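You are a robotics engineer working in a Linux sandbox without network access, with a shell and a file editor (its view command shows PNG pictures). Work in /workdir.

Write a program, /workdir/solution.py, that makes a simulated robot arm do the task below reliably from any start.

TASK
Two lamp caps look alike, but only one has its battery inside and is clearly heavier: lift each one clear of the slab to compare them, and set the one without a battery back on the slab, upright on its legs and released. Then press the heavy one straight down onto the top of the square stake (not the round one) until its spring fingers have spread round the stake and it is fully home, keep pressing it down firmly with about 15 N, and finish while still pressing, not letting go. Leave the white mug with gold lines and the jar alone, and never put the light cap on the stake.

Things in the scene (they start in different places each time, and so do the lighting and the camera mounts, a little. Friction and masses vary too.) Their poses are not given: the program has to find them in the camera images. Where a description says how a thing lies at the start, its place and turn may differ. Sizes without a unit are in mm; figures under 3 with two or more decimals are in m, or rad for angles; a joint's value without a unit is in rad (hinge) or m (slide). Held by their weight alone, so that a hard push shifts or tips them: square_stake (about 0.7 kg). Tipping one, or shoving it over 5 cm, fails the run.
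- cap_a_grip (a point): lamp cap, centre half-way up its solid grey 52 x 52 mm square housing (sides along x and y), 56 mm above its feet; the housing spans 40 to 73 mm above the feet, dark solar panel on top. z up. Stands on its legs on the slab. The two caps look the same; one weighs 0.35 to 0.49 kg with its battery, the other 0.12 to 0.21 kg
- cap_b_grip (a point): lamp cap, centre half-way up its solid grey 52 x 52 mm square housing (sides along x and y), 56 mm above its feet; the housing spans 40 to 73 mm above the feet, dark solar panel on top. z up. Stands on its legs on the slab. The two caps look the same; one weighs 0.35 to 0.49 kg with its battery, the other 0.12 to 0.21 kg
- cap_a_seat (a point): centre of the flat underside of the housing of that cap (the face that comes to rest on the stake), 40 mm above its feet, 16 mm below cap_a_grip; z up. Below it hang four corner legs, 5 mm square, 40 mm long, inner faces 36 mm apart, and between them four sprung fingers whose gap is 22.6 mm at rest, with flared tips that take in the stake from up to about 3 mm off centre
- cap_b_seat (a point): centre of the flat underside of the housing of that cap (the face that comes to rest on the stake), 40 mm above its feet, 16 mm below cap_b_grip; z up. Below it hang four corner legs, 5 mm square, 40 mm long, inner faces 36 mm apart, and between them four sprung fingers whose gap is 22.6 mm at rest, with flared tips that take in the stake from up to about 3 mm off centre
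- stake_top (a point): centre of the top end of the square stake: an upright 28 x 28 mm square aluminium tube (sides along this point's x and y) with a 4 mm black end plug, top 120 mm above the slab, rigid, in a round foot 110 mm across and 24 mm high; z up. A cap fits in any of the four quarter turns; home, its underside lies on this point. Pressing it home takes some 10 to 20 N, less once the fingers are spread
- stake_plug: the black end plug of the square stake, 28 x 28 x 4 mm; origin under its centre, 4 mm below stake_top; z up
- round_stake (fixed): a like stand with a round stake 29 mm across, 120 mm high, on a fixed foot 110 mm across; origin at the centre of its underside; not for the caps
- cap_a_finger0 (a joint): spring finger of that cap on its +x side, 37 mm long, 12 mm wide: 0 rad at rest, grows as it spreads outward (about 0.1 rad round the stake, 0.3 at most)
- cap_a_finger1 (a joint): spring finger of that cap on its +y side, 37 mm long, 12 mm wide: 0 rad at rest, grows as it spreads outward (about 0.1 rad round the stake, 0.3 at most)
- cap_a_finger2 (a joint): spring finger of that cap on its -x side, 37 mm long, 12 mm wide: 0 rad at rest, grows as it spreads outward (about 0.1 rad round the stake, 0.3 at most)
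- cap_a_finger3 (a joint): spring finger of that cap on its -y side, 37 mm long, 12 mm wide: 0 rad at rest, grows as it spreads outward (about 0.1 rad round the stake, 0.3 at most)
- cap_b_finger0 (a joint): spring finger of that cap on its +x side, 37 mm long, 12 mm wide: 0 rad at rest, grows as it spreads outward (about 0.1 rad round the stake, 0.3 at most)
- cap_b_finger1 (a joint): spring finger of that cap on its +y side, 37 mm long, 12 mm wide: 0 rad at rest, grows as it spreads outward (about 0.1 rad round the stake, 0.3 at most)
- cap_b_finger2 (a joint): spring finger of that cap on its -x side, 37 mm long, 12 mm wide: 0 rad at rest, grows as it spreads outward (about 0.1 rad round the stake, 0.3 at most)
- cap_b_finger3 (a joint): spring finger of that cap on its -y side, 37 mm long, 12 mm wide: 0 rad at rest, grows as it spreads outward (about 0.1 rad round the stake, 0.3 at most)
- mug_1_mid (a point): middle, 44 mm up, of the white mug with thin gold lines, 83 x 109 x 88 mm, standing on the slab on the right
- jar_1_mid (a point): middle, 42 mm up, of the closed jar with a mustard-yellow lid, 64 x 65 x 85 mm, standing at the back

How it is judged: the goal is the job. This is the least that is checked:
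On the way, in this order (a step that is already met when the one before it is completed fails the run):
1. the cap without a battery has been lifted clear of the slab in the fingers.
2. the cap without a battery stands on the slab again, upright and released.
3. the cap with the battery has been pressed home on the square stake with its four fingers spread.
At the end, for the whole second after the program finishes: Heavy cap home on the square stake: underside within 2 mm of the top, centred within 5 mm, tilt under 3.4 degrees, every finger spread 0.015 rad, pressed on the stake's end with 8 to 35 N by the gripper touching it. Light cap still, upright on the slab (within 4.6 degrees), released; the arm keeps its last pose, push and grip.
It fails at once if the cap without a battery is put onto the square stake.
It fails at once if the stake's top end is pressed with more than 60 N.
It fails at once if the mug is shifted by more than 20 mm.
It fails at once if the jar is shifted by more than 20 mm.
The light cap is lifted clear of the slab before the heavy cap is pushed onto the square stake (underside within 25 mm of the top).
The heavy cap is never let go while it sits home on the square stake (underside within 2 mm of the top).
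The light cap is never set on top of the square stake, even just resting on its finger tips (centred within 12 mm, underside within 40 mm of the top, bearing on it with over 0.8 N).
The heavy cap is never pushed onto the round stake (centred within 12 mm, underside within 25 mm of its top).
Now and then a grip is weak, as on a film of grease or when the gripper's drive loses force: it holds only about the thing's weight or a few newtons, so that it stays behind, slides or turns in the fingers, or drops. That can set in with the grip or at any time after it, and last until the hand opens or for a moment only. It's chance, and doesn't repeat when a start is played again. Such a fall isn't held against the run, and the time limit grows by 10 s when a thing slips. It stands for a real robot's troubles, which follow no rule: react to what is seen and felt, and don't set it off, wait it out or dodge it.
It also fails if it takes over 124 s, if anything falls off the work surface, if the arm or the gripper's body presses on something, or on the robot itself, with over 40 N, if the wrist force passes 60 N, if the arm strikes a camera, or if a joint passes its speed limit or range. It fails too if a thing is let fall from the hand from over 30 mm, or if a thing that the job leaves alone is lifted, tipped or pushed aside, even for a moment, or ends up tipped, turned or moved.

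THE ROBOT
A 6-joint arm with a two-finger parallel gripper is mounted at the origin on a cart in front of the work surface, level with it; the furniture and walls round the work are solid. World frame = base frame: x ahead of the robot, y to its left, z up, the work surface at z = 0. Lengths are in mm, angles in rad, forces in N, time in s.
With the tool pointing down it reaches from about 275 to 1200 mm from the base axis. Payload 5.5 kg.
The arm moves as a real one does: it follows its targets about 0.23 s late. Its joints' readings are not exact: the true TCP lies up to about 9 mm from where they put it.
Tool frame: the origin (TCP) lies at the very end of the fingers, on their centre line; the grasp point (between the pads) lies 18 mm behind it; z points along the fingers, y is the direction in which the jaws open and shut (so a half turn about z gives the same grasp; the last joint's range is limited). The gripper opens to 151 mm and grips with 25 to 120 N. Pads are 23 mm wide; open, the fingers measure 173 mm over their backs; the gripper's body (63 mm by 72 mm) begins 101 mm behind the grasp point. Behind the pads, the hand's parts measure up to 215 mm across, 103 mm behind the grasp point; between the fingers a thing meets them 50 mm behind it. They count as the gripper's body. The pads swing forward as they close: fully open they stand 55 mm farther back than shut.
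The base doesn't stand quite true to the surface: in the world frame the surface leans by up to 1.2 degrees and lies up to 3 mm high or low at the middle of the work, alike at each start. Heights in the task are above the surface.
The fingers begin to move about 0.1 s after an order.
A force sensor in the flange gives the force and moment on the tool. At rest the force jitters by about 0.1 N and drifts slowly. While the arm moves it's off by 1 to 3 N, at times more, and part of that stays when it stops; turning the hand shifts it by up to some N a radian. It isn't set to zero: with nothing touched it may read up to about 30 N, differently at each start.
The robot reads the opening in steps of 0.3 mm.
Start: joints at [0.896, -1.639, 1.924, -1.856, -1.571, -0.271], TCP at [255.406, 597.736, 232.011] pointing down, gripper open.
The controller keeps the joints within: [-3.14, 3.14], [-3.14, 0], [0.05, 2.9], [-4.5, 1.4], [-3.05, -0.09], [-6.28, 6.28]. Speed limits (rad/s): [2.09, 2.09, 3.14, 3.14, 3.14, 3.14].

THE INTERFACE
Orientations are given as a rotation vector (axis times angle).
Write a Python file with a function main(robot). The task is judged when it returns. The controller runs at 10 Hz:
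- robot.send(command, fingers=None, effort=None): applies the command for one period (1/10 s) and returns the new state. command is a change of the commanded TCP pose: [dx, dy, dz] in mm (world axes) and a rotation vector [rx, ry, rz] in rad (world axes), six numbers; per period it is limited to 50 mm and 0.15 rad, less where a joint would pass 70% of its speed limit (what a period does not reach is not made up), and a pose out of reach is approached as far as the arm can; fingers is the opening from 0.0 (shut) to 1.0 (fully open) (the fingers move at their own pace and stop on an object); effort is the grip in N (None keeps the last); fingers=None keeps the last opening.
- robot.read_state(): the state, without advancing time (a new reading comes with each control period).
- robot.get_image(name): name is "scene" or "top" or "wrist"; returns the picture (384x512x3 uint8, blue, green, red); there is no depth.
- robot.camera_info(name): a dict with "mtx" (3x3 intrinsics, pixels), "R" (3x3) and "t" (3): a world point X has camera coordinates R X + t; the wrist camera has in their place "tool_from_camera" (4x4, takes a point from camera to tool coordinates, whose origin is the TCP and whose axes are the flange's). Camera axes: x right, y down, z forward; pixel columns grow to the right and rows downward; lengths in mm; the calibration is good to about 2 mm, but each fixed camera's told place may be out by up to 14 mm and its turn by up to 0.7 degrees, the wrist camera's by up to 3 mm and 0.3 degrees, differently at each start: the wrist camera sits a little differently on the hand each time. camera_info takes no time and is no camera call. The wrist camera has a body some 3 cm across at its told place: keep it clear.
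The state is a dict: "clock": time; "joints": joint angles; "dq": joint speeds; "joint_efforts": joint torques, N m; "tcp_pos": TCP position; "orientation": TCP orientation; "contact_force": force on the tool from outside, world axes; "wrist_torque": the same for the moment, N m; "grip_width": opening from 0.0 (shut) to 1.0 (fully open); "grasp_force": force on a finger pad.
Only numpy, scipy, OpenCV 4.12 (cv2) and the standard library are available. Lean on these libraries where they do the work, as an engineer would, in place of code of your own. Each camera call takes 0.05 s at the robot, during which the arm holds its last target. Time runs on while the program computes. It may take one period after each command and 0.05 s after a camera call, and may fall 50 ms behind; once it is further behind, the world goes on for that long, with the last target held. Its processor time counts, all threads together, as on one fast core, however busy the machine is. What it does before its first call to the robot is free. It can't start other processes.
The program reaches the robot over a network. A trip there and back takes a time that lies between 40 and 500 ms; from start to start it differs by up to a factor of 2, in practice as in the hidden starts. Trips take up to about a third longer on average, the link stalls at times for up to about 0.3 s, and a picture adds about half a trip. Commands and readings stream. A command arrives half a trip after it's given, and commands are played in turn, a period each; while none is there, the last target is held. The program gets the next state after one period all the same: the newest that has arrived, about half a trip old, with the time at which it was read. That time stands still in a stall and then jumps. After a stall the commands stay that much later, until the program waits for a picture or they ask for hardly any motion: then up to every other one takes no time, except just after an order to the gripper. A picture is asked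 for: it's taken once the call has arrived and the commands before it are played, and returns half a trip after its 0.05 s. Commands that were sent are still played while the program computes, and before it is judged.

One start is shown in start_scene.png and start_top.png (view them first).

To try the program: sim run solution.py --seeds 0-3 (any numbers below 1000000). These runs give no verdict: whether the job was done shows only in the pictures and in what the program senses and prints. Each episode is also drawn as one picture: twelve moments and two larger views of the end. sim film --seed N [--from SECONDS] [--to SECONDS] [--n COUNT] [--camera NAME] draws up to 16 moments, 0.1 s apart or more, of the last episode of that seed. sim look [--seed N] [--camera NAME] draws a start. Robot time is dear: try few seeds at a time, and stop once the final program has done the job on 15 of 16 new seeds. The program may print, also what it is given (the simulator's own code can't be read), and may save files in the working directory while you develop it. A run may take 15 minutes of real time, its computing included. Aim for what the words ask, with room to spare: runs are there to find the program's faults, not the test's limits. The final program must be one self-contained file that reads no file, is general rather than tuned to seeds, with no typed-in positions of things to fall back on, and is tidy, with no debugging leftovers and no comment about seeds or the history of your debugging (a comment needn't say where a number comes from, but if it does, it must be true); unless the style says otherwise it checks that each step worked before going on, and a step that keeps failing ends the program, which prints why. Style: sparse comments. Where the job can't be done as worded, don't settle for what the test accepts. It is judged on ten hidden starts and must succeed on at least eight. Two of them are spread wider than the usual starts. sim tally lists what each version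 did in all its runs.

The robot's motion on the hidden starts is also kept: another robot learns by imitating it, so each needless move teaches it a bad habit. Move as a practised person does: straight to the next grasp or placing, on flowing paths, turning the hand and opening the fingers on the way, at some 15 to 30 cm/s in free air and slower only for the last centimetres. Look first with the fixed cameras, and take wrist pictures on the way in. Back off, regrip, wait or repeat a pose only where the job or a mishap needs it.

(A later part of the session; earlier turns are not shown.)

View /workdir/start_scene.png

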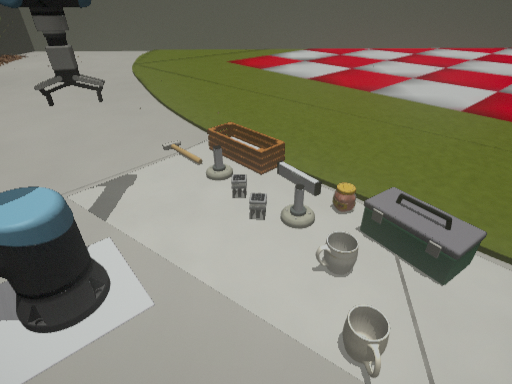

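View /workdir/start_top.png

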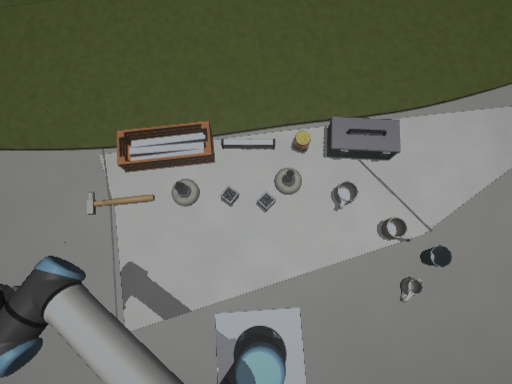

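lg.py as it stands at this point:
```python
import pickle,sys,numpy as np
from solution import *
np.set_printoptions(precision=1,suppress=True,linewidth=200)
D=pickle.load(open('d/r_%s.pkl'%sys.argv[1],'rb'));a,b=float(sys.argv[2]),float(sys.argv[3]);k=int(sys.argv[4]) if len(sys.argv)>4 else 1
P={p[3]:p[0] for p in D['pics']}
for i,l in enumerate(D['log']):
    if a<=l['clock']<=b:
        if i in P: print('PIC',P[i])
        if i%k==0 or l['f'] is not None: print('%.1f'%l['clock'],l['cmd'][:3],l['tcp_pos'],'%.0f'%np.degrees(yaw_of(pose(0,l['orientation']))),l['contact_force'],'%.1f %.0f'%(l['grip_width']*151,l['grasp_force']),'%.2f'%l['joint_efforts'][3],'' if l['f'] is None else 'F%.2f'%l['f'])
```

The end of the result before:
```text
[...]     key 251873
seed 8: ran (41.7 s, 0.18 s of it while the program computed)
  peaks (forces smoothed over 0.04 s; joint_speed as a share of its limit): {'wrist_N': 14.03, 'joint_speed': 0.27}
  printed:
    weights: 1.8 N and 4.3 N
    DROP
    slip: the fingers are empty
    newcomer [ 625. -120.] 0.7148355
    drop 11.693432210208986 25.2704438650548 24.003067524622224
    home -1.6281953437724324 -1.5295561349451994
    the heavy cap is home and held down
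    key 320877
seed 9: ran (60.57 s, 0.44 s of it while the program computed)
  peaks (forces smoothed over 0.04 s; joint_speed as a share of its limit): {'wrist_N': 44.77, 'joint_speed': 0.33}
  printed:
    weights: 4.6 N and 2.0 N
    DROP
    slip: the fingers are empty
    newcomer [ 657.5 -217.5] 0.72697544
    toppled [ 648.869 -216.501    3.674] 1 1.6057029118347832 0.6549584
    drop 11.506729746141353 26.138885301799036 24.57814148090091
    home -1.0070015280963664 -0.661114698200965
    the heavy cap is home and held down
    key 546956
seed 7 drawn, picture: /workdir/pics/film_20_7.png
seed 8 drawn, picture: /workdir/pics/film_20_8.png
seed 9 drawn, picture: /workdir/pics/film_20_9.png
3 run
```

```bash
cd /workdir; python3 lg.py 251873 20 80 3 | cut -c1-110; python3 lg.py 546956 34 46 2; sim film --seed 7 --from 30 --to 58 --n 16
```

View /workdir/pics/film_20_7.png

```text
20.2 [  1.6   4.2 -21.4] [491.2  52.3 158.8] 40 [  5.7 -16.7   2.9] 83.9 0 -4.83 
20.5 [  0.    0.  -11.8] [512.3 106.8 125.9] 39 [  5.1 -17.    2.5] 83.9 0 -4.48 
20.8 [ 0.   0.  -2.1] [516.5 120.4  74.4] 39 [  6.  -17.1   2.2] 83.9 0 -4.17 
21.1 [0. 0. 0.] [516.5 121.7  46.4] 39 [  5.4 -17.8   1.7] 83.9 0 -4.17 F0.00
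21.4 [0. 0. 0.] [516.5 121.8  40.6] 39 [  5.4 -18.1   1.9] 71.2 0 -4.43 
21.7 [0.  0.  2.8] [517.3 121.8  40.8] 39 [  3.  -17.4  13.4] 50.3 82 -3.94 
22.0 [ 0.   0.  19.4] [516.7 121.8  41.2] 39 [  5.2 -17.9  -2.9] 50.3 83 -4.63 
22.3 [ 1.2  5.  20. ] [516.1 121.8  63.8] 39 [  5.5 -18.4  -3.4] 50.3 84 -4.50 
22.6 [ 3.6 14.6  5.6] [517.8 124.  123.8] 38 [  6.1 -18.9  -1.6] 50.3 84 -5.32 
22.9 [ 2.3  9.5 -0.5] [523.2 146.6 170. ] 26 [  4.8 -19.6  -1.3] 50.3 83 -5.34 
23.0 [ 1.8  7.4 -0.4] [526.1 159.  177.3] 21 [  5.  -19.7  -2.7] 50.3 83 -5.24 F0.40
23.2 [ 0.8  3.2 -0.2] [531.7 183.  183.2] 12 [  5.2 -18.7  -1.6] 50.3 83 -5.03 
23.4 [0. 0. 0.] [536.2 201.  184.3] 5 [  5.  -19.2   2. ] 59.9 0 -4.44 F0.00
23.5 [0. 0. 0.] [537.6 207.  184.1] 3 [  4.8 -18.8   1.7] 59.9 0 -4.43 
PIC wrist
24.1 [0. 0. 0.] [539.4 214.9 183.8] 0 [  4.4 -20.1   1.5] 0.0 0 -4.49 F0.56
24.2 [0. 0. 0.] [539.4 214.9 183.8] 0 [  4.6 -20.    1.5] 0.0 0 -4.49 
24.4 [-1.5  2.   0.3] [539.4 215.  183.8] 0 [  4.4 -19.9   1.6] 13.0 0 -4.49 F1.00
24.5 [-4.5  6.1  0.8] [539.4 215.  183.8] 0 [  4.3 -20.    1.5] 29.1 0 -4.49 
24.8 [-13.2  17.7   2.2] [537.  218.3 184.2] 1 [  5.4 -20.9   2.1] 77.1 0 -4.37 
25.1 [-13.5  18.2   2.3] [517.  245.9 187.6] 5 [  5.2 -20.5   1.3] 125.1 0 -4.41 
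25.4 [-13.5  18.2   2.3] [480.2 296.2 194. ] 14 [  5.8 -20.2   2.3] 151.1 0 -4.52 
25.7 [-13.5  18.2   2.3] [440.1 350.4 200.8] 24 [  6.2 -18.9   1.8] 151.1 0 -4.52 
26.0 [-13.5  18.2   2.3] [399.6 404.9 207.7] 33 [  5.3 -17.9   1.4] 151.1 0 -4.53 
26.3 [-13.3  17.9   2.3] [359.2 459.5 214.5] 43 [  4.5 -18.7   1.7] 151.1 0 -4.54 
26.6 [-8.1 11.   1.4] [318.7 513.9 221.5] 52 [  4.8 -17.4   2.9] 151.1 0 -4.51 
26.9 [-2.5  3.4  0.4] [283.5 560.9 227.5] 60 [  4.7 -16.8   2.9] 151.1 0 -4.49 
27.2 [0. 0. 0.] [262.5 588.6 230.9] 65 [  4.5 -17.1   1.4] 151.1 0 -4.51 
PIC top
27.6 [ 0.7 -2.9 -0.2] [255.6 597.5 232. ] 67 [  4.8 -16.9   1.8] 151.1 0 -4.51 F0.56
27.9 [  3.5 -14.1  -0.9] [255.5 597.6 232. ] 67 [  5.2 -16.9   2.1] 151.1 0 -4.50 
28.1 [  6.1 -24.9  -1.6] [258.6 585.3 231.3] 67 [  4.2 -15.9   1.4] 111.3 0 -4.38 
28.4 [  6.1 -24.9  -1.6] [272.  533.6 228.4] 67 [  4.1 -16.    1.8] 83.9 0 -4.39 
28.8 [  6.1 -24.9  -1.6] [290.1 461.5 224.1] 67 [  5.2 -16.8   2.3] 83.9 0 -4.45 
29.1 [  6.1 -24.9  -1.6] [308.5 387.1 219.3] 67 [  5.  -16.3   2.6] 83.9 0 -4.48 
29.4 [  6.1 -24.9  -1.6] [326.8 312.5 214.5] 67 [  5.2 -16.3   2.2] 83.9 0 -4.51 
29.6 [  6.1 -24.9  -1.6] [345.1 238.1 209.6] 67 [  3.8 -17.1   1.8] 83.9 0 -4.58 
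29.9 [  5.4 -22.1  -1.4] [363.4 163.8 204.7] 67 [  5.1 -16.3   2.6] 83.9 0 -4.61 
30.2 [  2.9 -11.9  -0.8] [381.3  90.6 199.9] 67 [  5.4 -16.9   2.5] 83.9 0 -4.55 
30.6 [ 0.6 -2.3 -0.1] [394.6  33.1 196.3] 67 [  5.4 -17.1   1.9] 83.9 0 -4.39 
PIC wrist
31.6 [-0.3  0.8 -0.5] [402.5  -2.5 194. ] 67 [  5.1 -16.6   1.9] 83.9 0 -4.46 F0.56
31.7 [-0.7  2.3 -1.4] [402.5  -2.5 194. ] 67 [  5.1 -16.6   1.9] 83.9 0 -4.46 
31.9 [-2.   6.4 -4.9] [402.1  -1.2 193.3] 68 [  5.  -16.4   2. ] 83.9 0 -4.46 
32.3 [-1.7  5.4 -6.4] [398.7   9.6 186.1] 79 [  4.5 -16.7   1.6] 83.9 0 -4.51 
32.6 [-1.2  3.8 -7.6] [393.3  26.7 171. ] 99 [  3.5 -14.9   1. ] 83.9 0 -4.54 
32.9 [-0.7  2.2 -9.8] [388.8  41.2 151.6] 119 [  2.8 -15.4   2. ] 83.9 0 -4.55 
33.2 [  0.    0.  -18.4] [385.6  51.2 127.7] 141 [  1.9 -15.4   3.4] 83.9 0 -5.12 
33.5 [ 0.   0.  -8.3] [384.7  56.   79. ] 151 [  2.  -15.6   1.3] 83.9 0 -4.45 
33.8 [0. 0. 0.] [384.   56.9  33.5] 152 [  1.  -15.4   1.3] 83.9 0 -4.07 
34.0 [0. 0. 0.] [383.6  57.   18.1] 152 [  1.1 -15.4   1.2] 83.9 0 -4.08 F0.00
34.1 [0. 0. 0.] [383.5  57.1  14.8] 152 [  1.4 -15.5   1.5] 83.9 0 -4.22 
34.4 [0. 0. 0.] [383.7  57.2  12.4] 152 [  2.9 -14.2   3.8] 55.1 0 -3.73 
34.7 [0.  0.  8.9] [384.3  56.8  12.8] 152 [ -2.4 -13.3  18.3] 50.5 83 -4.33 
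35.0 [ 0.   0.  25.5] [383.   57.2  16.5] 152 [  1.2 -15.4  -3.2] 50.5 83 -4.36 
35.2 [ 0.2  0.9 25.8] [383.8  57.   54.4] 152 [  2.  -15.8  -3.6] 50.5 83 -4.70 
35.6 [ 3.2 18.   9.9] [384.9  57.  127.7] 152 [  0.8 -15.6  -2.3] 50.5 83 -5.26 
35.9 [  2.1  11.9 -17.1] [387.7  74.3 192.5] 145 [  0.6 -16.5  -0.5] 50.5 83 -5.72 
36.2 [  0.    0.  -25.8] [396.2 122.1 201.3] 132 [  2.6 -15.6   0.4] 50.5 83 -5.44 
36.5 [  0.    0.  -16.1] [400.5 146.4 146.5] 123 [  2.4 -15.2  -1.9] 50.5 83 -5.06 
36.8 [ 0.   0.  -5.2] [400.6 149.7  80.3] 122 [  2.3 -15.9  -2.3] 50.5 83 -4.69 
37.1 [ 0.   0.  -4.7] [399.9 150.   40. ] 122 [  3.3 -16.1  -2.9] 50.5 83 -4.47 
37.4 [ 0.   0.  -0.5] [399.7 150.   25. ] 122 [  3.3 -15.   -1.8] 50.5 83 -4.82 
37.7 [ 0.   0.  -0.5] [399.6 150.   18.1] 122 [  2.7 -15.4  -2.3] 50.5 83 -4.89 
38.0 [ 0.   0.  -0.5] [399.6 150.   16. ] 122 [  2.8 -15.3  -2.3] 50.5 83 -4.95 
38.3 [ 0.   0.  -0.5] [399.6 150.   14.4] 122 [  2.8 -14.9  -2.1] 50.5 83 -4.96 
38.6 [ 0.   0.  -0.5] [399.6 150.   12.9] 122 [  2.7 -15.5  -2.1] 50.5 83 -4.95 
38.9 [0. 0. 0.] [400.3 150.   12. ] 122 [ -1.4 -15.2  14.6] 50.5 85 -4.43 
39.0 [0. 0. 0.] [400.8 150.   11.9] 122 [ -3.5 -15.3  22.4] 50.5 86 -4.17 F0.56
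39.2 [0. 0. 0.] [401.6 149.9  11.7] 122 [ -6.3 -15.3  35. ] 50.5 87 -3.74 
39.5 [0.  0.  2.8] [400.  150.   10.1] 122 [  2.8 -15.3   1.9] 83.9 0 -4.48 F0.56
39.8 [ 0.   0.  19.3] [399.9 150.   11. ] 122 [  2.7 -15.6   1.9] 83.9 0 -4.05 
40.1 [ 2.5 -2.3 24.2] [400.1 150.   34.1] 122 [  2.7 -15.7   1.4] 83.9 0 -3.93 
40.4 [ 6.4 -5.9 12. ] [402.4 148.9  95.1] 122 [  2.2 -16.2   1.7] 83.9 0 -4.83 
40.7 [ 2.8 -2.7  3. ] [413.4 138.4 155.1] 122 [  1.8 -15.2   2.1] 83.9 0 -4.94 
PIC wrist
41.8 [-0.7  0.5 -1. ] [434.  118.2 194. ] 122 [  2.5 -15.1   1.9] 83.9 0 -4.48 F0.56
42.1 [-4.1  2.9 -7.9] [433.8 118.3 193.7] 122 [  3.1 -15.6   2. ] 83.9 0 -5.00 
42.4 [ -2.7   1.9 -11.8] [428.1 122.  183.7] 122 [  3.2 -15.3   2.9] 83.9 0 -5.29 
42.7 [ -1.1   0.8 -21.8] [416.9 128.4 153.7] 122 [  3.  -13.4   1.4] 83.9 0 -4.23 
43.0 [  0.    0.  -14.5] [410.8 133.1 115.4] 122 [  1.9 -13.   -0.1] 83.9 0 -5.04 
43.3 [ 0.   0.  -4.8] [409.6 136.5  64.4] 122 [  2.5 -14.8  -0.4] 83.9 0 -4.19 
43.6 [0. 0. 0.] [408.9 136.4  29.1] 122 [  2.2 -14.7  -1.4] 83.9 0 -3.87 
43.7 [0. 0. 0.] [408.7 136.2  23.7] 122 [  2.6 -14.1  -0.8] 83.9 0 -4.03 F0.00
43.9 [0. 0. 0.] [408.7 136.2  19.4] 122 [  2.4 -14.8  -0.6] 83.9 0 -4.35 
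44.2 [0. 0. 0.] [408.7 136.3  17.5] 122 [  7.  -11.4   7.2] 55.1 1 -2.92 
44.5 [0.  0.  8.5] [409.1 136.3  17.8] 122 [ -1.3 -13.2  10.8] 50.5 83 -4.08 
44.8 [ 0.   0.  24.9] [408.2 136.1  21.6] 122 [  2.  -14.3  -5.7] 50.5 83 -4.26 
45.1 [-0.1  0.2 24.4] [408.8 136.5  58.1] 122 [  1.8 -14.1  -6.2] 50.5 83 -4.51 
45.4 [-0.5  0.8  8. ] [409.8 137.2 128.7] 122 [  1.4 -13.   -4.7] 50.5 83 -5.90 
45.7 [-2.5  4.1  6.2] [407.5 135.6 174.3] 122 [  2.2 -15.5  -3.5] 50.5 83 -4.61 
46.0 [-0.9  1.5 -7.8] [402.5 139.2 198.6] 122 [  2.8 -14.6  -0.1] 50.3 83 -4.71 
46.3 [ -0.3   0.6 -11.2] [394.9 150.8 198.4] 122 [  3.2 -16.   -0.7] 50.3 83 -4.09 
46.6 [  0.    0.  -18.9] [393.5 156.3 177.5] 122 [  5.  -17.6  -1. ] 50.3 83 -3.87 
46.9 [ 0.   0.  -8.6] [395.7 157.1 130.3] 122 [  2.9 -17.3  -1.9] 50.3 84 -1.42 
47.2 [ 0.   0.  -2.7] [395.3 157.6  84.4] 122 [  3.7 -17.2  -1.9] 50.3 84 -0.42 
47.5 [ 0.   0.  -0.5] [395.1 157.8  64.2] 122 [  4.5 -17.2  -1.2] 50.3 83 -0.79 
47.8 [ 0.   0.  -0.5] [395.  157.8  54.8] 122 [  3.8 -17.1  -1.5] 50.3 83 -0.69 
48.1 [ 0.   0.  -0.5] [395.1 157.8  52. ] 122 [  4.  -16.8  -1.1] 50.3 83 -0.79 
48.4 [ 0.   0.  -0.5] [395.1 157.8  50.4] 122 [  3.8 -17.   -1.1] 50.3 83 -0.80 
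48.7 [ 0.   0.  -0.5] [395.1 157.8  48.9] 122 [  4.2 -16.8  -1.1] 50.3 83 -0.80 
49.0 [ 0.   0.  -0.5] [395.1 157.8  47.4] 122 [  4.  -17.1  -0.9] 50.3 83 -0.80 
49.3 [ 0.   0.  -0.5] [395.1 157.8  45.9] 122 [  4.1 -17.1  -1.1] 50.3 83 -0.81 
49.6 [ 0.   0.  -0.5] [395.1 157.8  44.3] 122 [  4.  -17.   -1.2] 50.3 83 -0.80 
49.8 [0. 0. 0.] [395.1 157.8  43.4] 122 [  4.6 -17.4  -0.9] 50.3 83 -0.80 F0.56
49.9 [0. 0. 0.] [395.1 157.8  42.9] 122 [  4.3 -17.3  -0.9] 50.3 83 -0.77 
50.2 [0. 0. 0.] [395.1 157.8  42.4] 122 [  3.9 -17.7   3.1] 79.3 0 -1.41 
50.3 [0.  0.  2.8] [395.2 157.8  42.3] 122 [  4.  -17.4   3. ] 83.9 0 -1.41 F0.56
50.5 [ 0.  0. 14.] [395.1 157.8  42.4] 122 [  4.  -17.2   3.1] 83.9 0 -1.30 
50.8 [ 2.4 -2.5 16. ] [395.1 157.9  54.4] 122 [  3.8 -17.2   1.5] 83.9 0 -0.77 
51.1 [ 5.5 -5.7 11.4] [397.4 155.7 102.2] 122 [  4.7 -17.9   1.2] 83.9 0 -3.28 
51.4 [ 4.6 -4.8  5.2] [405.2 146.4 145.2] 122 [  4.  -16.    2.4] 83.9 0 -3.04 
51.7 [ 1.7 -1.7  1.5] [419.6 130.9 174.2] 122 [  3.1 -15.2   2.3] 83.9 0 -3.36 
PIC wrist
52.4 [-1.5  1.5 -1.7] [435.6 115.5 193.7] 122 [  2.3 -15.3   1.8] 83.9 0 -4.37 F0.56
52.7 [ -7.8   7.5 -15.2] [435.4 115.8 193.5] 122 [  3.1 -15.4   1.9] 83.9 0 -4.49 
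53.0 [ -1.4   1.3 -20.7] [424.6 126.7 177.3] 122 [  3.  -15.6   3.2] 83.9 0 -4.90 
53.3 [  0.    0.  -11.2] [408.6 142.6 124.7] 122 [  2.6 -14.4   2.1] 83.9 0 -4.65 
53.6 [ 0.   0.  -1.6] [404.1 146.6  72.2] 122 [  2.8 -15.8   2.2] 83.9 0 -4.19 
53.9 [0. 0. 0.] [403.1 147.   45.2] 122 [  3.  -15.    2.2] 83.9 0 -4.14 F0.00
54.2 [0. 0. 0.] [403.1 147.   39.8] 122 [  2.9 -15.4   1.9] 71.2 0 -4.44 
54.5 [0.  0.  2.7] [403.5 147.   39.7] 122 [  1.6 -14.9   7.6] 51.4 26 -4.26 
54.8 [0.  0.  8.2] [402.9 147.   40.1] 122 [  2.8 -15.6  -3.3] 51.4 27 -4.75 
55.1 [0. 0. 0.] [402.8 147.   56.7] 122 [  2.2 -15.5  -2.4] 51.4 27 -5.06 
55.4 [0. 0. 0.] [402.9 147.   71.6] 122 [  3.1 -15.7  -2. ] 51.4 27 -5.10 
55.7 [0. 0. 0.] [402.8 147.   73.8] 122 [  2.9 -15.1  -2.2] 51.4 27 -4.98 
PIC wrist
56.3 [0.  0.  2.9] [402.8 147.   74. ] 122 [  2.8 -15.2  -2.6] 51.4 27 -4.94 
56.6 [ 0.   0.  20.3] [402.6 147.   75. ] 122 [  3.  -15.1  -3.2] 50.0 92 -4.57 
56.9 [17.1  3.1 14.5] [402.9 147.   99.3] 122 [  2.9 -15.6  -4.3] 49.7 92 -4.61 
57.2 [22.5  4.1 -0.6] [417.4 149.4 156.5] 119 [  1.4 -17.   -0.8] 49.7 92 -6.01 
57.5 [16.9  3.1 -0.4] [469.9 158.8 185.1] 109 [  2.4 -15.2  -1.7] 49.7 92 -5.10 
57.8 [ 7.7  1.4 -0.2] [532.1 170.1 187.1] 100 [  4.6 -15.   -2.8] 49.7 92 -4.67 
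58.1 [0. 0. 0.] [575.9 178.3 185.7] 93 [  5.1 -15.3  -2.5] 49.7 92 -4.70 
PIC wrist
58.8 [-7.5 -1.4 -0. ] [595.9 182.  184.9] 90 [  4.  -16.   -2.6] 49.7 92 -4.94 
59.1 [-21.8  -4.   -0. ] [592.  181.3 184.9] 91 [  5.3 -15.3  -1.9] 49.7 92 -4.69 
59.4 [-22.3  -4.1  -0.2] [558.1 175.  185.2] 96 [  4.5 -16.6  -2.9] 49.7 92 -4.62 
59.7 [-14.2  -2.6 -17.3] [496.5 163.7 185.6] 105 [  3.6 -15.1  -1.3] 49.7 92 -4.87 
60.0 [  0.    0.  -18.8] [434.7 152.4 171.1] 115 [  1.4 -14.2  -0.9] 49.7 92 -5.97 
60.3 [ 0.   0.  -8.5] [407.4 147.6 116.9] 121 [  1.2 -15.2  -2.6] 49.7 92 -5.15 
60.6 [ 0.   0.  -0.5] [403.4 147.   69.8] 122 [  2.8 -15.4  -3.3] 49.7 92 -4.62 
60.9 [ 0.   0.  -0.5] [402.7 147.   50.4] 122 [  2.9 -15.   -2.6] 49.7 92 -4.75 
61.2 [ 0.   0.  -0.5] [402.7 147.   46.6] 122 [  2.4 -15.2  -2.1] 49.7 92 -4.92 
61.5 [ 0.   0.  -0.5] [402.7 147.   44.9] 122 [  2.8 -15.3  -2. ] 49.7 92 -4.93 
61.7 [0. 0. 0.] [403.1 146.9  44.2] 122 [  0.2 -16.7   8.1] 49.7 93 -4.88 F0.56
61.8 [0. 0. 0.] [403.4 146.8  44. ] 122 [ -2.  -18.   14.4] 49.7 94 -5.06 
PIC wrist
62.4 [-0.1  0.2 -2.3] [403.1 147.   43. ] 122 [  2.8 -15.2   2.1] 83.9 0 -4.49 F0.56
62.5 [-0.   0.1 -1.5] [403.1 147.   43. ] 122 [  2.9 -15.1   1.8] 83.9 0 -4.48 
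62.8 [0. 0. 0.] [403.1 147.2  41.1] 122 [  2.9 -15.    1.9] 83.9 0 -4.43 F0.00
63.0 [0. 0. 0.] [403.  147.3  39.4] 122 [  2.8 -15.3   2.3] 72.3 0 -4.46 
63.4 [0.  0.  2.8] [403.6 147.3  39.8] 122 [  2. -15.  10.] 50.3 82 -3.92 
63.6 [ 0.  0. 19.] [402.9 147.3  40.2] 122 [  2.4 -15.4  -3. ] 50.3 83 -4.80 
64.0 [ 5.6  1.  23. ] [402.7 147.3  62.6] 122 [  2.3 -14.7  -3.8] 50.3 84 -4.46 
64.2 [21.3  3.8  3.9] [406.1 147.7 122.5] 122 [  1.8 -15.9  -2.5] 50.3 84 -5.70 
64.5 [21.2  3.8 -0.5] [437.9 153.4 174.2] 115 [  1.3 -15.1  -0.6] 50.3 84 -5.64 
64.8 [12.9  2.3 -0.3] [497.4 164.  185.7] 105 [  4.  -15.1  -2.3] 50.3 84 -4.82 
65.2 [ 4.2  0.8 -0.1] [552.6 174.  185. ] 97 [  4.6 -15.8  -2.2] 50.3 84 -4.69 
65.5 [0. 0. 0.] [585.4 180.  183.8] 92 [  4.6 -15.7  -2.2] 50.3 84 -4.73 
PIC wrist
66.2 [-1.8 11.7  0. ] [596.1 182.1 183.4] 90 [  4.1 -16.3  -2.6] 50.3 84 -4.94 
66.5 [-0.4  2.4 -8.4] [594.4 194.2 183.4] 90 [  4.4 -16.7  -2.2] 50.3 84 -4.94 
66.8 [-0. -0.  0.] [590.6 220.8 177.1] 91 [  4.2 -15.5  -2. ] 50.3 84 -4.99 
67.1 [0. 0. 0.] [589.1 228.4 164.4] 91 [  4.  -15.9  -2.3] 50.3 84 -4.86 
67.4 [-0.  -0.  -0.7] [589.  229.1 162.3] 91 [  4.2 -16.1  -1.8] 50.3 84 -4.96 
67.7 [-0.  -0.  -0.5] [589.  229.2 160.9] 91 [  4.  -16.   -2.1] 50.3 84 -4.95 
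68.0 [ 0.   0.  -0.6] [589.  229.2 159. ] 91 [  4.3 -16.1  -2.1] 50.3 84 -4.95 
68.3 [ 0.   0.  -0.6] [589.  229.2 157.2] 91 [  4.3 -16.   -2.1] 50.3 84 -4.95 
68.6 [-0.  -0.  -0.6] [589.  229.2 155.4] 91 [  4. -16.  -2.] 50.3 84 -4.95 
68.9 [-0.  -0.  -0.6] [589.  229.2 153.6] 91 [  4.2 -16.   -2.2] 50.3 84 -4.95 
69.2 [ 0.   0.  -0.6] [589.  229.2 151.8] 91 [  4.5 -16.2  -2. ] 50.3 84 -4.93 
69.5 [-0.1 -0.  -0.4] [589.3 229.2 150.4] 91 [  4.  -15.9   3. ] 50.3 84 -4.56 
69.8 [-0.1 -0.  -0.5] [589.5 229.2 148.9] 91 [  3.9 -16.1   5.4] 50.3 84 -4.32 
70.1 [-0.1 -0.  -0.3] [589.6 229.2 147.8] 91 [  3.5 -15.8   9.9] 50.3 85 -3.86 
70.4 [ 0.   0.  -0.7] [589.2 229.2 146.2] 91 [  4.7 -16.    3.5] 50.3 85 -4.15 
70.7 [ 0.1  0.  -2.9] [588.6 229.1 144.7] 91 [  5.2 -16.    1.1] 50.3 84 -4.32 
71.0 [ 0.   0.  -3.6] [588.8 229.1 141.4] 91 [  4.5 -16.    1.4] 50.3 84 -4.51 
71.3 [ 0.  -0.  -0.7] [588.9 229.1 132.2] 91 [  4.6 -15.9   1.2] 50.3 84 -4.42 
71.6 [-0.  -0.  -0.3] [588.9 229.1 123.9] 91 [  4.4 -16.3   0.9] 50.3 84 -4.35 
71.9 [-0.3 -0.  -0.3] [589.  229.1 121.5] 91 [  4.5 -16.7   0.7] 50.3 84 -4.45 
72.2 [-0.2 -0.  -0.1] [588.9 229.1 120.9] 91 [  2.6 -17.2   8.6] 50.3 85 -4.25 
72.5 [ 0.  -0.  -0.1] [588.8 229.  120.7] 91 [  3.8 -17.1  11.3] 50.3 85 -3.46 
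72.8 [ 0. -0. -0.] [588.7 229.  120.5] 91 [  4.4 -17.2  12. ] 50.3 86 -3.11 
73.1 [ 0.  -0.  -0.1] [588.7 229.  120.4] 91 [  4.2 -16.9  12. ] 50.3 86 -3.16 
73.4 [ 0.  -0.  -0.1] [588.7 229.  120.2] 91 [  4.1 -17.   12.1] 50.3 87 -3.15 
73.7 [-0.  -0.  -0.1] [588.7 229.  120. ] 91 [  4.  -16.7  12.2] 50.3 87 -3.14 
74.0 [-0.  -0.  -0.1] [588.7 229.  119.9] 91 [  3.7 -16.7  12.3] 50.3 88 -3.15 
74.3 [ 0.  -0.  -0.1] [588.7 229.  119.7] 91 [  4.3 -16.4  12.2] 50.3 88 -3.12 
74.6 [ 0.  -0.  -0.1] [588.7 229.  119.6] 91 [  4.2 -16.1  12.4] 50.3 88 -3.13 
74.9 [ 0.  -0.  -0.1] [588.7 229.  119.4] 91 [  4.1 -16.3  12.2] 50.3 89 -3.13 
75.2 [ 0.  -0.  -0.1] [588.7 229.  119.3] 91 [  4.3 -16.1  12.6] 50.3 89 -3.14 
75.5 [ 0. -0. -0.] [588.7 229.  119.1] 91 [  4.3 -16.1  12.6] 50.3 90 -3.14 
75.8 [-0.  -0.  -0.1] [588.7 229.  119. ] 91 [  4.2 -16.2  12.8] 50.3 90 -3.14 
76.1 [ 0. -0. -0.] [588.7 229.  118.8] 91 [  4.4 -16.   13.1] 50.3 91 -3.15 
76.4 [ 0. -0. -0.] [588.7 229.  118.7] 91 [  4.5 -16.1  12.9] 50.3 91 -3.15 
76.7 [ 0. -0. -0.] [588.7 229.  118.5] 91 [  4.3 -16.   12.8] 50.3 92 -3.16 
77.0 [ 0.  -0.  -0.1] [588.7 229.  118.4] 91 [  3.9 -16.   13.2] 50.3 92 -3.18 
77.3 [-0.  0. -0.] [588.7 229.  118.2] 91 [  4.  -15.9  12.9] 50.3 93 -3.18 
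77.6 [ 0.   0.  -0.1] [588.7 229.  118.1] 91 [  3.8 -15.9  13.5] 50.3 93 -3.19 
77.9 [-0.  0. -0.] [588.7 229.  118. ] 91 [  4.2 -15.9  13.3] 50.3 94 -3.20 
78.2 [-0. -0. -0.] [588.7 229.  117.8] 91 [  3.9 -16.   13.3] 50.3 94 -3.19 
78.5 [-0. -0. -0.] [588.7 229.  117.7] 91 [  3.7 -16.   13.5] 50.3 94 -3.20 
78.8 [-0. -0. -0.] [588.7 229.  117.5] 91 [  3.7 -16.2  13.4] 50.3 95 -3.21 
79.1 [-0. -0. -0.] [588.7 229.  117.4] 91 [  3.8 -16.   13.4] 50.3 95 -3.19 
79.4 [-0. -0. -0.] [588.7 229.  117.3] 91 [  3.7 -16.2  13.5] 50.3 96 -3.21 
79.7 [-0. -0. -0.] [588.7 229.  117.2] 91 [  3.6 -16.   13.4] 50.3 96 -3.18 
80.0 [-0. -0. -0.] [588.7 229.  117. ] 91 [  3.8 -16.1  13.5] 50.3 97 -3.18 
34.2 [0. 0. 0.] [ 649.4 -229.3   25.2] 92 [ -9.5  -4.7 -14.5] 83.9 0 -4.60 F0.00
34.4 [0. 0. 0.] [ 649.3 -229.2   18.6] 92 [ -9.3  -4.6 -13.8] 83.9 0 -4.80 
34.6 [0. 0. 0.] [ 649.3 -229.2   17.3] 92 [ -9.1  -4.6 -14.4] 60.4 0 -4.88 
34.8 [0. 0. 3.] [ 649.6 -229.4   17.6] 92 [-10.9  -2.3  -6.8] 50.5 84 -4.08 
35.0 [ 0.   0.  14.7] [ 649.6 -229.4   17.6] 92 [-10.8  -2.7  -7. ] 50.5 84 -4.01 
35.2 [ 0.   0.  25.3] [ 648.9 -229.    19.5] 92 [-10.   -4.8 -19.5] 50.5 83 -5.42 
35.4 [ 0.   0.  25.7] [ 649.  -229.    37.1] 92 [ -9.4  -4.3 -19.9] 50.5 83 -5.26 
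35.6 [-6.7  1.1 19.7] [ 649.6 -229.1   74.6] 92 [-10.4  -4.4 -18.6] 50.5 83 -5.48 
35.8 [-15.    2.5   9.3] [ 649.8 -229.2  122.5] 92 [ -8.9  -3.5 -18.8] 50.5 83 -5.26 
36.0 [-17.5   2.9   1.3] [ 643.9 -228.8  166.9] 92 [ -9.6  -3.7 -17.7] 50.5 83 -5.32 
36.2 [-17.6   3.    0. ] [ 622.9 -227.1  195.9] 92 [ -8.5  -3.8 -17.6] 50.5 83 -5.61 
36.4 [-17.6   3.    0. ] [ 590.5 -222.5  208. ] 92 [ -8.4  -5.3 -17.3] 50.5 83 -5.44 
36.6 [-17.6   3.    0. ] [ 554.9 -216.2  210.6] 92 [ -9.7  -5.1 -18.4] 50.3 83 -5.06 
36.8 [-17.2   2.9  -3.4] [ 519.2 -209.6  211. ] 92 [ -8.7  -4.7 -17.4] 50.3 83 -4.55 
37.0 [-12.6   2.1 -12.6] [ 483.9 -203.1  211. ] 92 [ -9.3  -5.6 -16.8] 50.3 83 -3.94 
37.2 [ -3.4   0.6 -24.4] [ 449.6 -196.9  207.7] 92 [ -9.6  -5.6 -16.8] 50.3 83 -3.34 
37.4 [  0.    0.  -19.4] [ 420.8 -191.8  192.3] 92 [ -9.6  -5.8 -16.2] 50.3 84 -3.09 
37.6 [  0.    0.  -12.3] [ 405.3 -189.4  159.2] 92 [-10.4  -6.7 -18.4] 50.3 84 -2.19 
37.8 [ 0.   0.  -4.9] [ 400.9 -188.3  119.9] 92 [ -9.2  -5.1 -18.4] 50.3 84 -0.54 
38.0 [ 0.   0.  -2.7] [ 399.8 -187.7   88.6] 92 [ -9.5  -5.6 -18.2] 50.3 84 -0.09 
38.2 [ 0.   0.  -1.6] [ 399.5 -187.3   70.3] 92 [ -9.5  -4.9 -18.2] 50.3 84 -0.12 
38.4 [ 0.   0.  -0.5] [ 399.5 -187.3   61.4] 92 [ -9.1  -5.5 -17.5] 50.3 84 -0.37 
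38.6 [ 0.   0.  -0.5] [ 399.5 -187.2   55.1] 92 [ -9.   -5.7 -18. ] 50.3 84 -0.28 
38.8 [ 0.   0.  -0.5] [ 399.5 -187.2   52.5] 92 [ -9.   -5.8 -17.6] 50.3 84 -0.38 
39.0 [ 0.   0.  -0.5] [ 399.5 -187.2   51.2] 92 [ -9.2  -5.5 -17.8] 50.3 84 -0.41 
39.2 [ 0.   0.  -0.5] [ 399.5 -187.2   50.2] 92 [ -9.1  -5.6 -17.6] 50.3 84 -0.41 
39.4 [ 0.   0.  -0.5] [ 399.5 -187.2   49.1] 92 [ -9.1  -5.6 -17.5] 50.3 84 -0.41 
39.6 [ 0.   0.  -0.5] [ 399.5 -187.2   48.1] 92 [ -9.1  -5.6 -17.6] 50.3 84 -0.41 
39.8 [ 0.   0.  -0.5] [ 399.5 -187.2   47.1] 92 [ -9.3  -5.9 -17.8] 50.3 84 -0.42 
40.0 [ 0.   0.  -0.5] [ 399.5 -187.2   46.3] 92 [-11.1  -5.4  -7.5] 50.5 84 -2.15 
40.2 [0. 0. 0.] [ 399.6 -187.3   45.9] 92 [-14.9  -6.   12.2] 50.5 86 -5.69 F0.56
40.4 [0. 0. 0.] [ 399.6 -187.3   45.6] 92 [-18.3  -5.6  30.6] 50.5 87 -9.05 
40.6 [0. 0. 0.] [ 399.6 -187.3   44.1] 92 [ -9.1  -5.5 -13.2] 74.0 0 -1.12 
40.7 [0.  0.  2.8] [ 399.6 -187.3   44. ] 92 [ -9.2  -5.4 -13.2] 83.9 0 -1.13 F0.56
40.8 [0.  0.  8.3] [ 399.6 -187.3   44. ] 92 [ -9.2  -5.3 -13.3] 83.9 0 -1.13 
41.0 [ 0.   0.  19.4] [ 399.5 -187.2   44.4] 92 [ -9.6  -5.6 -13.5] 83.9 0 -0.87 
41.2 [ 0.8 -3.3 15.5] [ 399.5 -187.2   53. ] 92 [ -9.5  -5.4 -14.4] 83.9 0 -0.61 
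41.4 [ 1.5 -6.2 12.4] [ 399.7 -187.7   79.3] 92 [ -9.2  -4.8 -15. ] 83.9 0 -1.57 
41.6 [ 1.9 -7.8  9. ] [ 400.7 -192.   114.2] 92 [ -9.2  -7.2 -13.1] 83.9 0 -2.86 
41.8 [ 1.6 -6.4  5.1] [ 402.5 -200.4  142. ] 92 [ -9.   -5.5 -12.7] 83.9 0 -2.80 
42.0 [ 0.9 -3.9  2.4] [ 405.5 -213.7  163.7] 92 [ -8.8  -4.3 -13. ] 83.9 0 -3.05 
42.2 [ 0.2 -0.8  0.5] [ 408.9 -227.4  178.9] 92 [ -9.6  -4.7 -13. ] 83.9 0 -3.38 
PIC wrist
42.8 [-0.7  2.1 -2. ] [ 413.5 -244.2  193.4] 92 [ -9.4  -4.7 -13.8] 83.9 0 -4.34 F0.56
43.0 [ -3.    8.9 -11.5] [ 413.6 -244.5  193.6] 92 [ -9.2  -4.8 -13.7] 83.9 0 -4.45 
43.2 [ -2.5   7.5 -24. ] [ 412.8 -242.2  191.4] 92 [ -8.9  -5.5 -13.2] 83.9 0 -4.52 
43.4 [ -0.3   0.8 -19.5] [ 409.4 -231.7  177.8] 92 [ -9.1  -5.3 -12.4] 83.9 0 -4.83 
43.6 [  0.    0.  -12.4] [ 404.7 -217.2  144.4] 92 [ -9.9  -3.7 -13.3] 83.9 0 -4.82 
43.8 [ 0.   0.  -5.3] [ 402.1 -209.5  104. ] 92 [ -9.7  -4.5 -14.2] 83.9 0 -4.39 
44.0 [0. 0. 0.] [ 401.1 -207.2   72.2] 92 [ -8.9  -6.  -14.2] 83.9 0 -4.15 
44.2 [0. 0. 0.] [ 400.7 -206.5   53.5] 92 [ -9.   -5.5 -13.9] 83.9 0 -4.11 F0.00
44.4 [0. 0. 0.] [ 400.6 -206.4   47. ] 92 [ -9.1  -5.1 -13.2] 83.9 0 -4.33 
44.6 [0. 0. 0.] [ 400.6 -206.4   45.6] 92 [ -9.2  -4.9 -13.7] 60.4 0 -4.43 
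44.8 [0.  0.  2.7] [ 400.9 -206.6   45.6] 92 [-10.1  -3.7  -7.5] 51.4 26 -4.33 
45.0 [0.  0.  9.5] [ 400.9 -206.6   45.6] 92 [-10.1  -3.4  -6.6] 51.4 26 -4.35 
45.2 [0.  0.  4.9] [ 400.3 -206.    47.7] 92 [ -9.1  -5.4 -18.7] 51.4 27 -4.67 
45.4 [0. 0. 0.] [ 400.4 -206.1   60.1] 92 [ -9.6  -4.6 -18.3] 51.4 27 -4.95 
45.6 [0. 0. 0.] [ 400.6 -206.3   73.2] 92 [ -9.9  -4.9 -17.5] 51.4 27 -5.17 
45.8 [0. 0. 0.] [ 400.5 -206.2   78.5] 92 [ -9.4  -5.3 -17.8] 51.4 27 -5.03 
46.0 [0. 0. 0.] [ 400.4 -206.1   79.6] 92 [ -9.1  -5.2 -18. ] 51.4 27 -5.00 
picture: /workdir/pics/part_0_7.png
```

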